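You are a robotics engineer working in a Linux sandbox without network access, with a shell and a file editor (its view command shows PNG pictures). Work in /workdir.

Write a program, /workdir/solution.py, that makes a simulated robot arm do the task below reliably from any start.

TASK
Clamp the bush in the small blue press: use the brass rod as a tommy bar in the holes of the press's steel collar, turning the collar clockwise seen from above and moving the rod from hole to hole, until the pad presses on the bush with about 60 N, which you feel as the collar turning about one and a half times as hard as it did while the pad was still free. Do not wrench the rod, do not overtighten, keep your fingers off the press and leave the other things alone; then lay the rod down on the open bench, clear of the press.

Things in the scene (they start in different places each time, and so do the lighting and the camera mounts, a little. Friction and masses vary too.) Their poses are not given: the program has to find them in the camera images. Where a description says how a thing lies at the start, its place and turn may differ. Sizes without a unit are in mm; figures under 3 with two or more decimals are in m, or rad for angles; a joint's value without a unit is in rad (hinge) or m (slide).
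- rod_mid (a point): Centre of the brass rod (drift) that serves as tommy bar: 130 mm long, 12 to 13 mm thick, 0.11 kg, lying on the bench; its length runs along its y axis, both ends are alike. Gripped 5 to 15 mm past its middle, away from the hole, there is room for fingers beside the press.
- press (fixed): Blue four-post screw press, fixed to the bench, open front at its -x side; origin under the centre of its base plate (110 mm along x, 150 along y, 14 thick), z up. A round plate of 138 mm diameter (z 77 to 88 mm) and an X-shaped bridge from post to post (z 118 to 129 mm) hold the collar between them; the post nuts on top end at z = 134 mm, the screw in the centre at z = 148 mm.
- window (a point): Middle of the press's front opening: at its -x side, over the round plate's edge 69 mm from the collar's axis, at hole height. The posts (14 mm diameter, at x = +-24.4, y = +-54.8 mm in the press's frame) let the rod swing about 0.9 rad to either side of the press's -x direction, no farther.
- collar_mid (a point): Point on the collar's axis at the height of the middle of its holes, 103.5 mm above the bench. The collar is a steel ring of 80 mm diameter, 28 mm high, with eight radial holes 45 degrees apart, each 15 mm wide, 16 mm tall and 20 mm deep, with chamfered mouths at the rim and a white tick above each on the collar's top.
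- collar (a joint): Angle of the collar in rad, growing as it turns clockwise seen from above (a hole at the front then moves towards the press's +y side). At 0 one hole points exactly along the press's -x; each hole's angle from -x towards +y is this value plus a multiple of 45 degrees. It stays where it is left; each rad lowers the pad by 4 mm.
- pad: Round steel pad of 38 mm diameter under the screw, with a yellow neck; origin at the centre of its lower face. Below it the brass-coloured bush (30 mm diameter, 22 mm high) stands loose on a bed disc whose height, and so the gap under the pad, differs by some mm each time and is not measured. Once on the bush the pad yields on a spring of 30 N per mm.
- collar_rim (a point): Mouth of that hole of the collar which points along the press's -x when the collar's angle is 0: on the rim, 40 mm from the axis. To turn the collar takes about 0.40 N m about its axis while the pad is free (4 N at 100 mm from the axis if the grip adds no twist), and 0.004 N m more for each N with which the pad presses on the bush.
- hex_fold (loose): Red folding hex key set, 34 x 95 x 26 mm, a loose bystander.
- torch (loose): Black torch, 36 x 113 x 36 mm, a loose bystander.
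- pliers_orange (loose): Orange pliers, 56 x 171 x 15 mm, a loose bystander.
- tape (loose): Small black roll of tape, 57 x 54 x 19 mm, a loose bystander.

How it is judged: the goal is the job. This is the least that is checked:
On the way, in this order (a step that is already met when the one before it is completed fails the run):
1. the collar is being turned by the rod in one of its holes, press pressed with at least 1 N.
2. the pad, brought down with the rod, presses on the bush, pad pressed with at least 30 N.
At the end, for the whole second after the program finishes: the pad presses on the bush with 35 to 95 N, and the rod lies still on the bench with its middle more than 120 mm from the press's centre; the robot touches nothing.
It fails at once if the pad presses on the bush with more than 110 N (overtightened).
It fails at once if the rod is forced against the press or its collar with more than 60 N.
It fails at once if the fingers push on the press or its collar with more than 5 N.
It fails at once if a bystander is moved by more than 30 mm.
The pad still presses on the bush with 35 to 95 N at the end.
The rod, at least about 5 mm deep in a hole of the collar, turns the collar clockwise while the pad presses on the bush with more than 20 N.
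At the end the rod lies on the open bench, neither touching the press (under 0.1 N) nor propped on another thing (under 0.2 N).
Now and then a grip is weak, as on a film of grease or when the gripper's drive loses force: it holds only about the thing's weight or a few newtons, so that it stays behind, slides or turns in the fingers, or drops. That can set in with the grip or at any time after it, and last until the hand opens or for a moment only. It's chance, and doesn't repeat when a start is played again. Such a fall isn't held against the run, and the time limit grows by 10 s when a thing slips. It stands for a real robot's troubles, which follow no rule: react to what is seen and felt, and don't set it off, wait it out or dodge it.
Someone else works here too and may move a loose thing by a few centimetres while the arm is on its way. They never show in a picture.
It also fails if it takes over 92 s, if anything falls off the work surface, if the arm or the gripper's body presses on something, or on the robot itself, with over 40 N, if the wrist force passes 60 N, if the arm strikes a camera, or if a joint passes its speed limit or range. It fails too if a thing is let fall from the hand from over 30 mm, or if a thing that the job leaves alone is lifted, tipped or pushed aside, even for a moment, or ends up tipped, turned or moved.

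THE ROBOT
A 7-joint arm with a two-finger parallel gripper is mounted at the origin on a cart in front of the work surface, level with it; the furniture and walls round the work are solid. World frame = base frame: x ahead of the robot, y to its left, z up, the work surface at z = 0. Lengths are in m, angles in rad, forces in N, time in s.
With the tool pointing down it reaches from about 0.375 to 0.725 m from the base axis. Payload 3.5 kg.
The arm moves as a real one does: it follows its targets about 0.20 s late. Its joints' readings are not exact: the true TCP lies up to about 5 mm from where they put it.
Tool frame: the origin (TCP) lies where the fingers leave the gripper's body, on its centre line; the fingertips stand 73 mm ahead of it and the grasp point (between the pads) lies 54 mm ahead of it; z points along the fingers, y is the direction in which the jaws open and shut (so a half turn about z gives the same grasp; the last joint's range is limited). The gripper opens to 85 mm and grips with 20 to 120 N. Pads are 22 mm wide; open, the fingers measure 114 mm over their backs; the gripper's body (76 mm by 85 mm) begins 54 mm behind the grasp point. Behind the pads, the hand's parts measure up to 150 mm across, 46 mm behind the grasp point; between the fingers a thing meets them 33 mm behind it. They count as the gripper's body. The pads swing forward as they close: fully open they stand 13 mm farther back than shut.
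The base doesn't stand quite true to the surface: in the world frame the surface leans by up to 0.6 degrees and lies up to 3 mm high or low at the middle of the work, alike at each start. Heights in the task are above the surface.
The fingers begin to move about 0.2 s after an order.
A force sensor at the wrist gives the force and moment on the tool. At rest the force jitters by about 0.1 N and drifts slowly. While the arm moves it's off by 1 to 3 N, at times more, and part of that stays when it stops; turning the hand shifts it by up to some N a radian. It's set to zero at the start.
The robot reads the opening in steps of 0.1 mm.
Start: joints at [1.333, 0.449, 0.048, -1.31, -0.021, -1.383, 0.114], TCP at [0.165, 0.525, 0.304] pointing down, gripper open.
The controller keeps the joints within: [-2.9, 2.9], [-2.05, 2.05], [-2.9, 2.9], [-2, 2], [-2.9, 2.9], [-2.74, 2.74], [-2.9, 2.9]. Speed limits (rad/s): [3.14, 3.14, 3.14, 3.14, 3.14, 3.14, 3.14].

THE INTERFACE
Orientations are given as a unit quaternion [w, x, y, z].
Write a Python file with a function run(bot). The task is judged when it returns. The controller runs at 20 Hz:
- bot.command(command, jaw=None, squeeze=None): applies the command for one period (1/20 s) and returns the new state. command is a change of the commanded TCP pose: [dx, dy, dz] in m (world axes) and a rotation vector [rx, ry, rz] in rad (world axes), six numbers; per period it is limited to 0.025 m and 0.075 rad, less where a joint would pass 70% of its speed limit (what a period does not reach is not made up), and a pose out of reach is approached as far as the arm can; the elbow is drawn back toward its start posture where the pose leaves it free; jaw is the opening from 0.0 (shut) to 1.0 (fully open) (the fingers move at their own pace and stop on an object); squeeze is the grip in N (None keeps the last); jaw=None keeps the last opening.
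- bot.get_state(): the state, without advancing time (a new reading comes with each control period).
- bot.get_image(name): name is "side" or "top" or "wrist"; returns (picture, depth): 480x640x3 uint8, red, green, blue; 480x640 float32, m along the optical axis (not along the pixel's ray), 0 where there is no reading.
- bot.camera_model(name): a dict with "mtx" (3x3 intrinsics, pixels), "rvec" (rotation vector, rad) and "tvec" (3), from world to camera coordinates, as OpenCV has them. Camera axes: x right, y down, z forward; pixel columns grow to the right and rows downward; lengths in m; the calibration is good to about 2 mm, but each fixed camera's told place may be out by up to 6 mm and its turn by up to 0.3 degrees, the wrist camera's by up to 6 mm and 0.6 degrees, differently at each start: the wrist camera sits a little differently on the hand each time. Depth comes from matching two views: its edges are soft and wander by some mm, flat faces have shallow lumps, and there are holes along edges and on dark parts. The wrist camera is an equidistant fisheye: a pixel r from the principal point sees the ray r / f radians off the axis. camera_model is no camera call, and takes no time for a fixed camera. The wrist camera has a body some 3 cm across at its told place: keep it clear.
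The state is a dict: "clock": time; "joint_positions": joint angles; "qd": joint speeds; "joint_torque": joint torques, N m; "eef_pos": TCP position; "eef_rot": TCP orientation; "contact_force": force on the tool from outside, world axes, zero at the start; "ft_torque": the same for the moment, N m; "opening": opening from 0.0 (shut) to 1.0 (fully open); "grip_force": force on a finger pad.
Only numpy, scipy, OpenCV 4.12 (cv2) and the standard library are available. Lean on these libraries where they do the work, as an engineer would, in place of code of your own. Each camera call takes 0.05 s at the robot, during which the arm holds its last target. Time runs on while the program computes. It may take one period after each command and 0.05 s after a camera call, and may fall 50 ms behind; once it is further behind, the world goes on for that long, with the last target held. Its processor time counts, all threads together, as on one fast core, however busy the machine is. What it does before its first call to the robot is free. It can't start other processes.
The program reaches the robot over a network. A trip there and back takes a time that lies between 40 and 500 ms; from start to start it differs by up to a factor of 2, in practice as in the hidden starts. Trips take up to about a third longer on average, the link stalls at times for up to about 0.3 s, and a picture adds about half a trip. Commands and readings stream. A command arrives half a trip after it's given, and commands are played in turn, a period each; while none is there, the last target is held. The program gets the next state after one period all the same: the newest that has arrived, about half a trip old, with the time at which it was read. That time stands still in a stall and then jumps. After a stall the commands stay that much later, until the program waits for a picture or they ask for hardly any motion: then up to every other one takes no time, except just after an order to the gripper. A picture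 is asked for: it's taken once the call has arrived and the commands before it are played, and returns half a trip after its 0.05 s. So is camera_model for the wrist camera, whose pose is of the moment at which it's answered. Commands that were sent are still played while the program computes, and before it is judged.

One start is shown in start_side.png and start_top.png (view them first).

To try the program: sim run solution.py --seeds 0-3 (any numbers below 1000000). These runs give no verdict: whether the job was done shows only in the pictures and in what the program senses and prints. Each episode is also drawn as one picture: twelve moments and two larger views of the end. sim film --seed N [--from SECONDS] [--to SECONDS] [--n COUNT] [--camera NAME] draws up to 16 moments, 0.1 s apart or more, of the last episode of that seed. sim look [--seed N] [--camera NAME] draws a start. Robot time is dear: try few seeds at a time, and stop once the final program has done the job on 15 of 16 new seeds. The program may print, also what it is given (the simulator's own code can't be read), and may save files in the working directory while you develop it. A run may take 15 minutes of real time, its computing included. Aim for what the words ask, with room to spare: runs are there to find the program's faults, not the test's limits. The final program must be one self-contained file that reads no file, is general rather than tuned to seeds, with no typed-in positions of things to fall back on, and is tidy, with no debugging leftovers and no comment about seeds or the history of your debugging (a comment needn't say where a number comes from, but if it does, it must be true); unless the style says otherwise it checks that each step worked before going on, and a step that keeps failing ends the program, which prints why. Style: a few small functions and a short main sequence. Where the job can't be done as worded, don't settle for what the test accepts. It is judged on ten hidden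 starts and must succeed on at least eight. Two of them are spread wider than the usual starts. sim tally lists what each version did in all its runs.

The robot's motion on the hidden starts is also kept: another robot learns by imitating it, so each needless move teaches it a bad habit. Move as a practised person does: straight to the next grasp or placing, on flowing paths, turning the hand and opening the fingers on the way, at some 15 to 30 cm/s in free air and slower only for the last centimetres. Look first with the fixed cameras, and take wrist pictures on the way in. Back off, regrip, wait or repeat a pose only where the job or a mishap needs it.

View /workdir/start_side.png

View /workdir/start_top.png

```bash
cd /workdir; ls -la; sim --help; sim run --help; sim look --help; sim film --help; nproc; python3 -c "import matplotlib"
```

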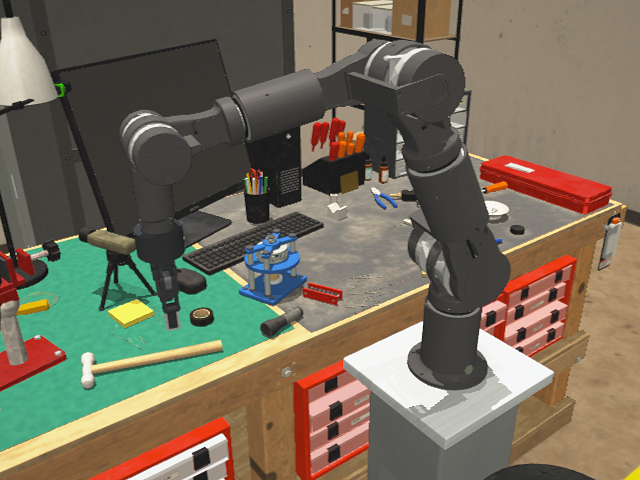

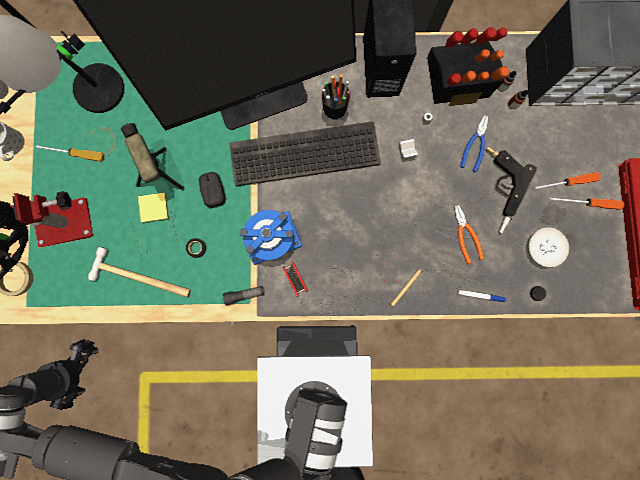

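```text
total 948
drwxr-xr-x  3 agent agent   4096 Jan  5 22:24 .
drwxr-xr-x 23 root  root    4096 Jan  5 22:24 ..
drwxr-xr-x  2 agent agent   4096 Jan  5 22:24 pics
-rw-r--r--  1 agent agent 442282 Jan  1  1970 start_side.png
-rw-r--r--  1 agent agent 513383 Jan  1  1970 start_top.png
usage: sim [-h] {run,look,film,tally} ...

positional arguments:
  {run,look,film,tally}

options:
  -h, --help            show this help message and exit
usage: sim run [-h] [--seeds SEEDS] [--film] program

positional arguments:
  program

options:
  -h, --help     show this help message and exit
  --seeds SEEDS
  --film
usage: sim look [-h] [--seed SEED] [--camera CAMERA]

options:
  -h, --help       show this help message and exit
  --seed SEED
  --camera CAMERA
usage: sim film [-h] [--seed SEED] [--from START] [--to STOP] [--n N]
                [--camera CAMERA]

options:
  -h, --help       show this help message and exit
  --seed SEED
  --from START
  --to STOP
  --n N
  --camera CAMERA
4
Traceback (most recent call last):
  File "<string>", line 1, in <module>
    import matplotlib
ModuleNotFoundError: No module named 'matplotlib'
```

```bash
cd /workdir; for s in 1 2 3 4 5 6 7 8; do sim look --seed $s --camera top; done; sim look --seed 1 --camera wrist; ls pics
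mkdir -p data
cat > cap.py <<'E'
import numpy as np, pickle, time, os
def run(bot):
    d={}
    print(bot.get_state())
    for n in ("top","side","wrist"):
        d[n]=(bot.get_image(n),bot.camera_model(n))
        print(n,d[n][1],bot.get_state()["clock"])
    d["state"]=bot.get_state()
    k=len([f for f in os.listdir("data") if f.startswith("cap")])
    pickle.dump(d,open("data/cap%d.pkl"%k,"wb"))
E
time sim run cap.py --seeds 0; ls data
```

```text
picture: /workdir/pics/look_1.png
picture: /workdir/pics/look_2.png
picture: /workdir/pics/look_3.png
picture: /workdir/pics/look_4.png
picture: /workdir/pics/look_5.png
picture: /workdir/pics/look_6.png
picture: /workdir/pics/look_7.png
picture: /workdir/pics/look_8.png
picture: /workdir/pics/look_9.png
look_1.png
look_2.png
look_3.png
look_4.png
look_5.png
look_6.png
look_7.png
look_8.png
look_9.png
seed 0: ran (1.82 s)
  peaks (forces smoothed over 0.04 s; joint_speed as a share of its limit): {'wrist_N': 0.02, 'joint_speed': 0.0}
  printed:
    {'clock': 0.0, 'joint_positions': array([ 1.3314057 ,  0.45128143,  0.0504987 , -1.31237613, -0.01753395,
           -1.38323707,  0.11431754]), 'qd': array([-1.79595330e-03, -1.03075883e-03, -1.29037693e-03, -4.00404593e-05,
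            8.75587888e-04,  2.48692513e-03,  2.38450066e-04]), 'joint_torque': array([ 1.34412925e-01, -3.27124829e+01, -1.98702002e+00,  1.39775117e+01,
           -1.26018503e+00, -8.21742936e-01,  2.86914523e-02]), 'eef_pos': array([0.16348219, 0.52451427, 0.30136513]), 'eef_rot': array([-1.46050737e-04,  8.06283360e-01,  5.91519835e-01, -3.37749119e-03]), 'contact_force': array([0., 0., 0.]), 'ft_torque': array([-0.00257037, -0.00166261, -0.00386624]), 'grip_force': 0.0, 'opening': 1.0003747072599531}
    top {'mtx': array([[494.77599863,   0.        , 322.08873405],
           [  0.        , 494.77599863, 235.62657674],
           [  0.        ,   0.        ,   1.        ]]), 'rvec': array([ 2.17373063, -2.16770043,  0.11190217]), 'tvec': array([-0.01169266,  0.4842126 ,  1.3503582 ])} 0.1083
    side {'mtx': array([[630.18600094,   0.        , 322.04829614],
           [  0.        , 630.18600094, 236.38890751],
           [  0.        ,   0.        ,   1.        ]]), 'rvec': array([ 1.01415644, -2.07959471,  1.29375915]), 'tvec': array([0.24791394, 0.23591069, 1.30621671])} 0.2417
    wrist {'mtx': array([[371.64829954,   0.        , 324.62616937],
           [  0.        , 371.64829954, 238.2138225 ],
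           [  0.        ,   0.        ,   1.        ]]), 'rvec': array([-2.80980217,  0.43157679,  0.07187524]), 'tvec': array([-0.00388319,  0.48541518,  0.53947164])} 0.5
1 run
cap0.pkl

real	0m5.241s
user	0m0.025s
sys	0m0.000s
```

```bash
cd /workdir; python3 -c "
import cv2,numpy as np
ims=[cv2.resize(cv2.imread(f'pics/look_{i}.png')[130:350,160:520],None,fx=1.6,fy=1.6,interpolation=cv2.INTER_CUBIC) for i in range(1,9)]
ims.append(cv2.resize(cv2.imread('pics/look_9.png'),ims[0].shape[1::-1]))
cv2.imwrite('a.png',np.vstack([np.hstack(ims[i:i+3]) for i in (0,3,6)]))
import pickle
d=pickle.load(open('data/cap0.pkl','rb'))
from scipy.spatial.transform import Rotation as R
o=[]
for n,(x,y) in (('top',(270,235)),('side',(272,265))):
  (im,dp),m=d[n]
  Rm=cv2.Rodrigues(m['rvec'])[0];print(n,-Rm.T@m['tvec'])
  K=m['mtx'];v,u=np.mgrid[:480,:640]
  P=(np.dstack([(u-K[0,2])/K[0,0]*dp,(v-K[1,2])/K[0,0]*dp,dp])-m['tvec'])@Rm
  h=cv2.applyColorMap(np.clip((P[...,2]+.01)/.16*255,0,255).astype('u1'),cv2.COLORMAP_JET);h[dp==0]=0
  o.append(np.hstack([cv2.resize(a[y-60:y+80,x-60:x+170],None,fx=4,fy=4,interpolation=cv2.INTER_CUBIC) for a in (im[...,::-1],h)]))
cv2.imwrite('b.png',np.vstack(o))
m=d['wrist'][1];s=d['state'];Rm=cv2.Rodrigues(m['rvec'])[0];Rt=R.from_quat(np.roll(s['eef_rot'],-1)).as_matrix()
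print(Rt,Rt.T@(-Rm.T@m['tvec']-s['eef_pos']),Rt.T@Rm.T)
"
```

View /workdir/a.png

View /workdir/b.png

```text
top [ 0.34589411 -0.00750096  1.39225242]
side [-0.71257494  0.83759231  0.78357728]
[[ 0.30018228  0.95386526 -0.00562749]
 [ 0.95386702 -0.30020529 -0.00380649]
 [-0.00532028 -0.00422524 -0.99997692]] [ 0.07419165  0.00704845 -0.06963983] [[-5.54861485e-04 -9.56275312e-01 -2.92467467e-01]
 [ 9.99999843e-01 -5.08268058e-04 -2.35298659e-04]
 [ 7.63584276e-05 -2.92467552e-01  9.56275444e-01]]
```

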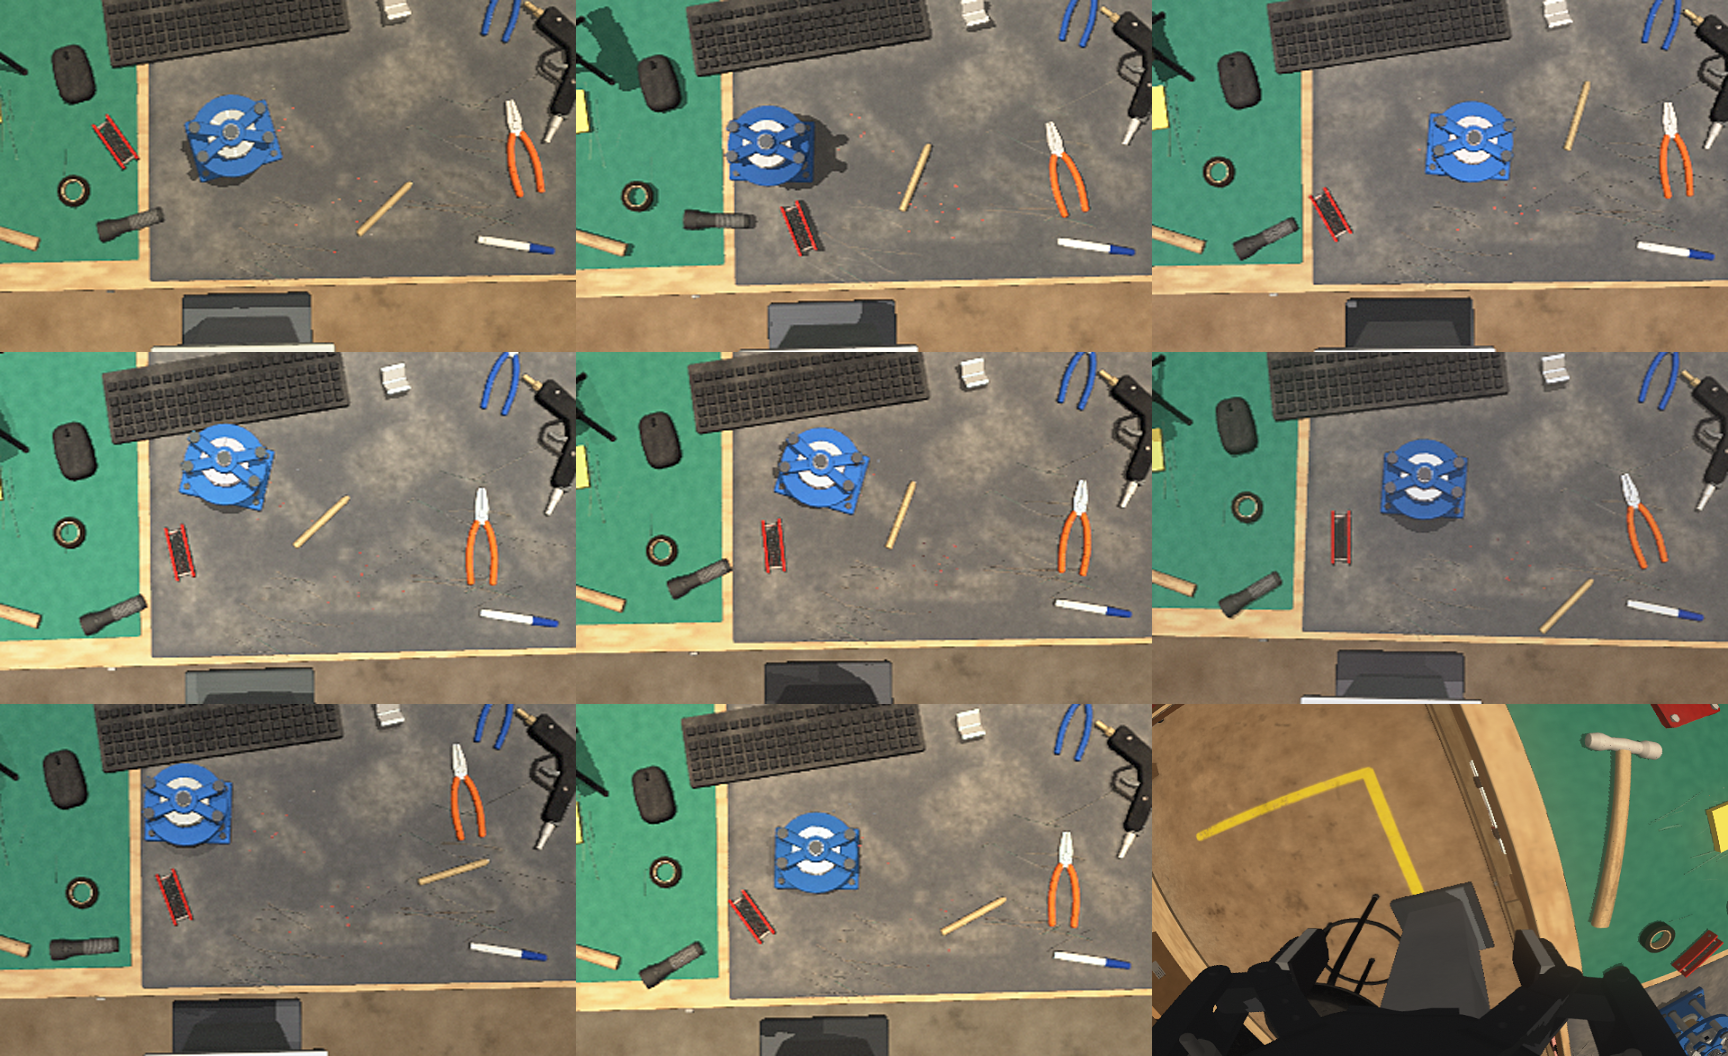

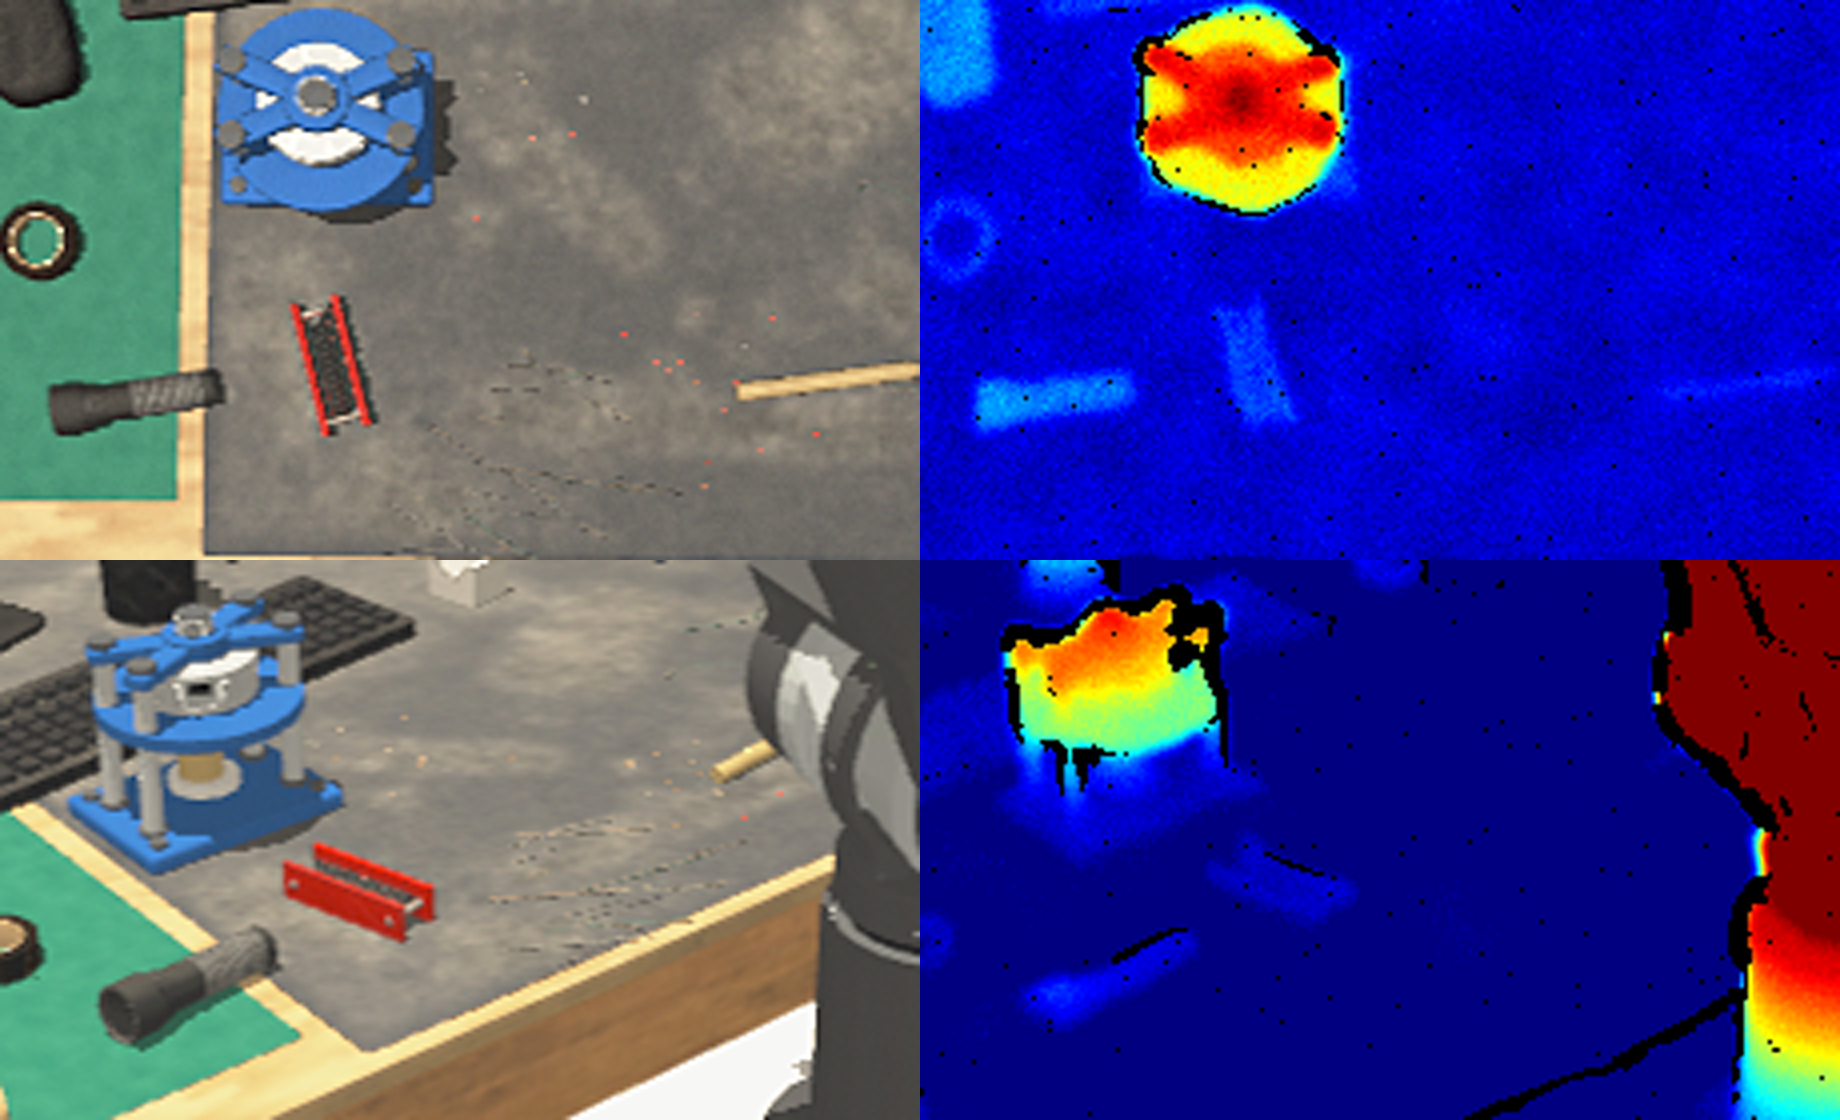

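```bash
cd /workdir; cat > ex1.py <<'E'
import numpy as np, pickle, os, cv2
from scipy.spatial.transform import Rotation as R
def cloud(dp,m):
    Rm=cv2.Rodrigues(m['rvec'])[0];K=m['mtx'];v,u=np.mgrid[:480,:640]
    return (np.dstack([(u-K[0,2])/K[0,0]*dp,(v-K[1,2])/K[0,0]*dp,dp])-m['tvec'])@Rm
def down(y): return R.from_euler('z',y)*R.from_euler('x',np.pi)
def run(bot):
    log=[];pics=[]
    im,dp=bot.get_image('top');m=bot.camera_model('top');P=cloud(dp,m)
    top=(im,dp,m)
    h=cv2.cvtColor(im,cv2.COLOR_RGB2HSV)
    ws=(P[...,0]>.28)&(P[...,0]<.75)&(abs(P[...,1])<.45)&(dp>0)
    b=ws&(h[...,0]>98)&(h[...,0]<115)&(h[...,1]>120)&(P[...,2]>.07)
    c=P[b].mean(0);print('press',c)
    y=ws&(h[...,0]>15)&(h[...,0]<28)&(h[...,1]>75)&(h[...,2]>120)&(P[...,1]<.05)
    n,l,st,_=cv2.connectedComponentsWithStats(y.astype('u1'))
    for i in range(1,n):
        if st[i,4]>80:
            q=P[l==i];mu=q.mean(0);d=np.linalg.svd(q[:,:2]-mu[:2],full_matrices=False)[2][0];L=np.ptp(q[:,:2]@d);print(mu,d,L)
            if .11<L<.15: rod=mu;ry=np.arctan2(d[1],d[0])
    ry=(ry+.5+np.pi/2)%np.pi-np.pi/2-.5
    s=bot.get_state();cur=[s['eef_pos'].copy(),R.from_quat(np.roll(s['eef_rot'],-1))]
    def step(p,r,tag='',**k):
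        s=bot.command(np.r_[p-cur[0],(r*cur[1].inv()).as_rotvec()],**k);cur[:]=[np.array(p),r];log.append((tag,np.array(p),r.as_quat(),s));return s
    def move(p,r,T,**k):
        p0,r0=cur;n=int(T*20);w=(r*r0.inv()).as_rotvec()
        for i in range(1,n+1):
            t=i/n;t=t*t*(3-2*t);step(p0+(np.array(p)-p0)*t,R.from_rotvec(w*t)*r0,'move',**k)
    def hold(n,**k):
        for i in range(n): step(*cur,'hold',**k)
    def pic():
        hold(10);im,dp=bot.get_image('wrist');s=bot.get_state();pics.append((im,dp,bot.camera_model('wrist'),s));print(len(pics)-1,s['clock'],(s['eef_pos']-cur[0]).round(4),s['contact_force'].round(2),s['ft_torque'].round(3),s['opening'],s['grip_force'])
    pic()
    move([c[0]-.13,c[1],.27],down(0),2.4,jaw=.5);pic()
    g=rod[:2]-.01*np.array([np.cos(ry),np.sin(ry)])
    move([*g,.22],down(ry),1.6);pic()
    move([*g,.13],down(ry),.8);pic()
    move([*g,.087],down(ry),.6);hold(5)
    f0=bot.get_state()['contact_force'][2]
    for i in range(50):
        s=step(cur[0]-[0,0,.0006],cur[1],'touch')
        if s['contact_force'][2]-f0>4:break
    z=s['eef_pos'][2];print('touch',z,cur[0])
    move([*g,z+.004],cur[1],.2);pic()
    hold(16,jaw=0,squeeze=120);pic()
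    move([*g,z+.1],cur[1],.8);pic()
    for a,rr,dz in((-.6,.19,.02),(0,.15,.04),(0,.135,0),(.6,.135,0)):
        move([c[0]-rr*np.cos(a),c[1]-rr*np.sin(a),z+.101+dz],down(a),2 if a<0 else 1.2);pic()
    k=len([f for f in os.listdir("data") if f.startswith("ex")])
    pickle.dump(dict(top=top,pics=pics,log=log),open("data/ex%d.pkl"%k,"wb"))
E
sim run ex1.py --seeds 6; python3 -c "
import pickle,cv2,numpy as np
d=pickle.load(open('data/ex0.pkl','rb'));I=[p[0][...,::-1] for p in d['pics']];I.append(I[0]*0)
cv2.imwrite('a.png',np.vstack([np.hstack(I[i:i+3]) for i in (0,3,6,9)]))
I=[cv2.applyColorMap(np.clip((p[1]-.08)/.2*255,0,255).astype('u1'),cv2.COLORMAP_JET)*(p[1]>0)[...,None] for p in d['pics']];I=[I[i] for i in (3,4,5,6,8,9)]
cv2.imwrite('b.png',np.vstack([np.hstack(I[i:i+3]) for i in (0,3)]))
"
```

View /workdir/a.png

View /workdir/b.png

```text
seed 6: ran (24.65 s)
  peaks (forces smoothed over 0.04 s; joint_speed as a share of its limit): {'wrist_N': 35.52, 'joint_speed': 0.34}
  printed:
    press [ 0.52698915 -0.05307193  0.10347849]
    [ 0.32386943 -0.31204638  0.0089481 ] [-0.72495601  0.68879517] 0.12395625091702589
    0 0.7417 [ 0. -0.  0.] [0.09 0.08 0.11] [-0.006 -0.004  0.001] 1.0003747072599531 0.0
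    1 4.05 [0.0019 0.0005 0.0029] [ 0.11 -0.19 -0.17] [-0.014 -0.003  0.007] 0.5001873536299766 0.0
    2 6.3583 [0.0016 0.0001 0.0026] [ 0.16 -0.22  0.05] [-0.02   0.017  0.013] 0.5001873536299766 0.0
    3 7.8583 [0.0011 0.0004 0.0025] [ 0.15 -0.32  0.07] [-0.012  0.006  0.016] 0.5001873536299766 0.0
    touch 0.07007094451266199 [ 0.31661987 -0.30515843  0.0636    ]
    4 11.575 [0.0006 0.0005 0.0017] [ 0.19 -1.05 -0.08] [-0.028  0.005  0.023] 0.5001873536299766 0.0
    5 13.1 [0.0011 0.0003 0.0029] [-0.21 -1.04  2.93] [-0.043  0.022  0.029] 0.10086651053864168 118.81176422350109
    6 14.5917 [0.0014 0.0002 0.0026] [ 0.02 -0.42 -0.77] [-0.012  0.022  0.013] 0.10086651053864168 118.40706206392497
    7 17.525 [0.001  0.0001 0.0025] [-0.08 -0.55 -1.34] [-0.008  0.015  0.021] 0.10086651053864168 118.3843553904444
    8 19.425 [0.001  0.0003 0.0024] [ 0.43 -0.29 -0.86] [-0.024 -0.002  0.022] 0.10086651053864168 118.3555539837107
    9 21.35 [0.0011 0.0003 0.0026] [-0.02 -0.54 -0.96] [-0.035  0.013  0.024] 0.10086651053864168 118.35664199665189
    10 23.2667 [0.001  0.0005 0.0024] [ 0.09 -0.17 -0.97] [-0.028  0.006 -0.003] 0.10086651053864168 118.36910136044025
seed 6 drawn, picture: /workdir/pics/film_2_6.png
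1 run
```

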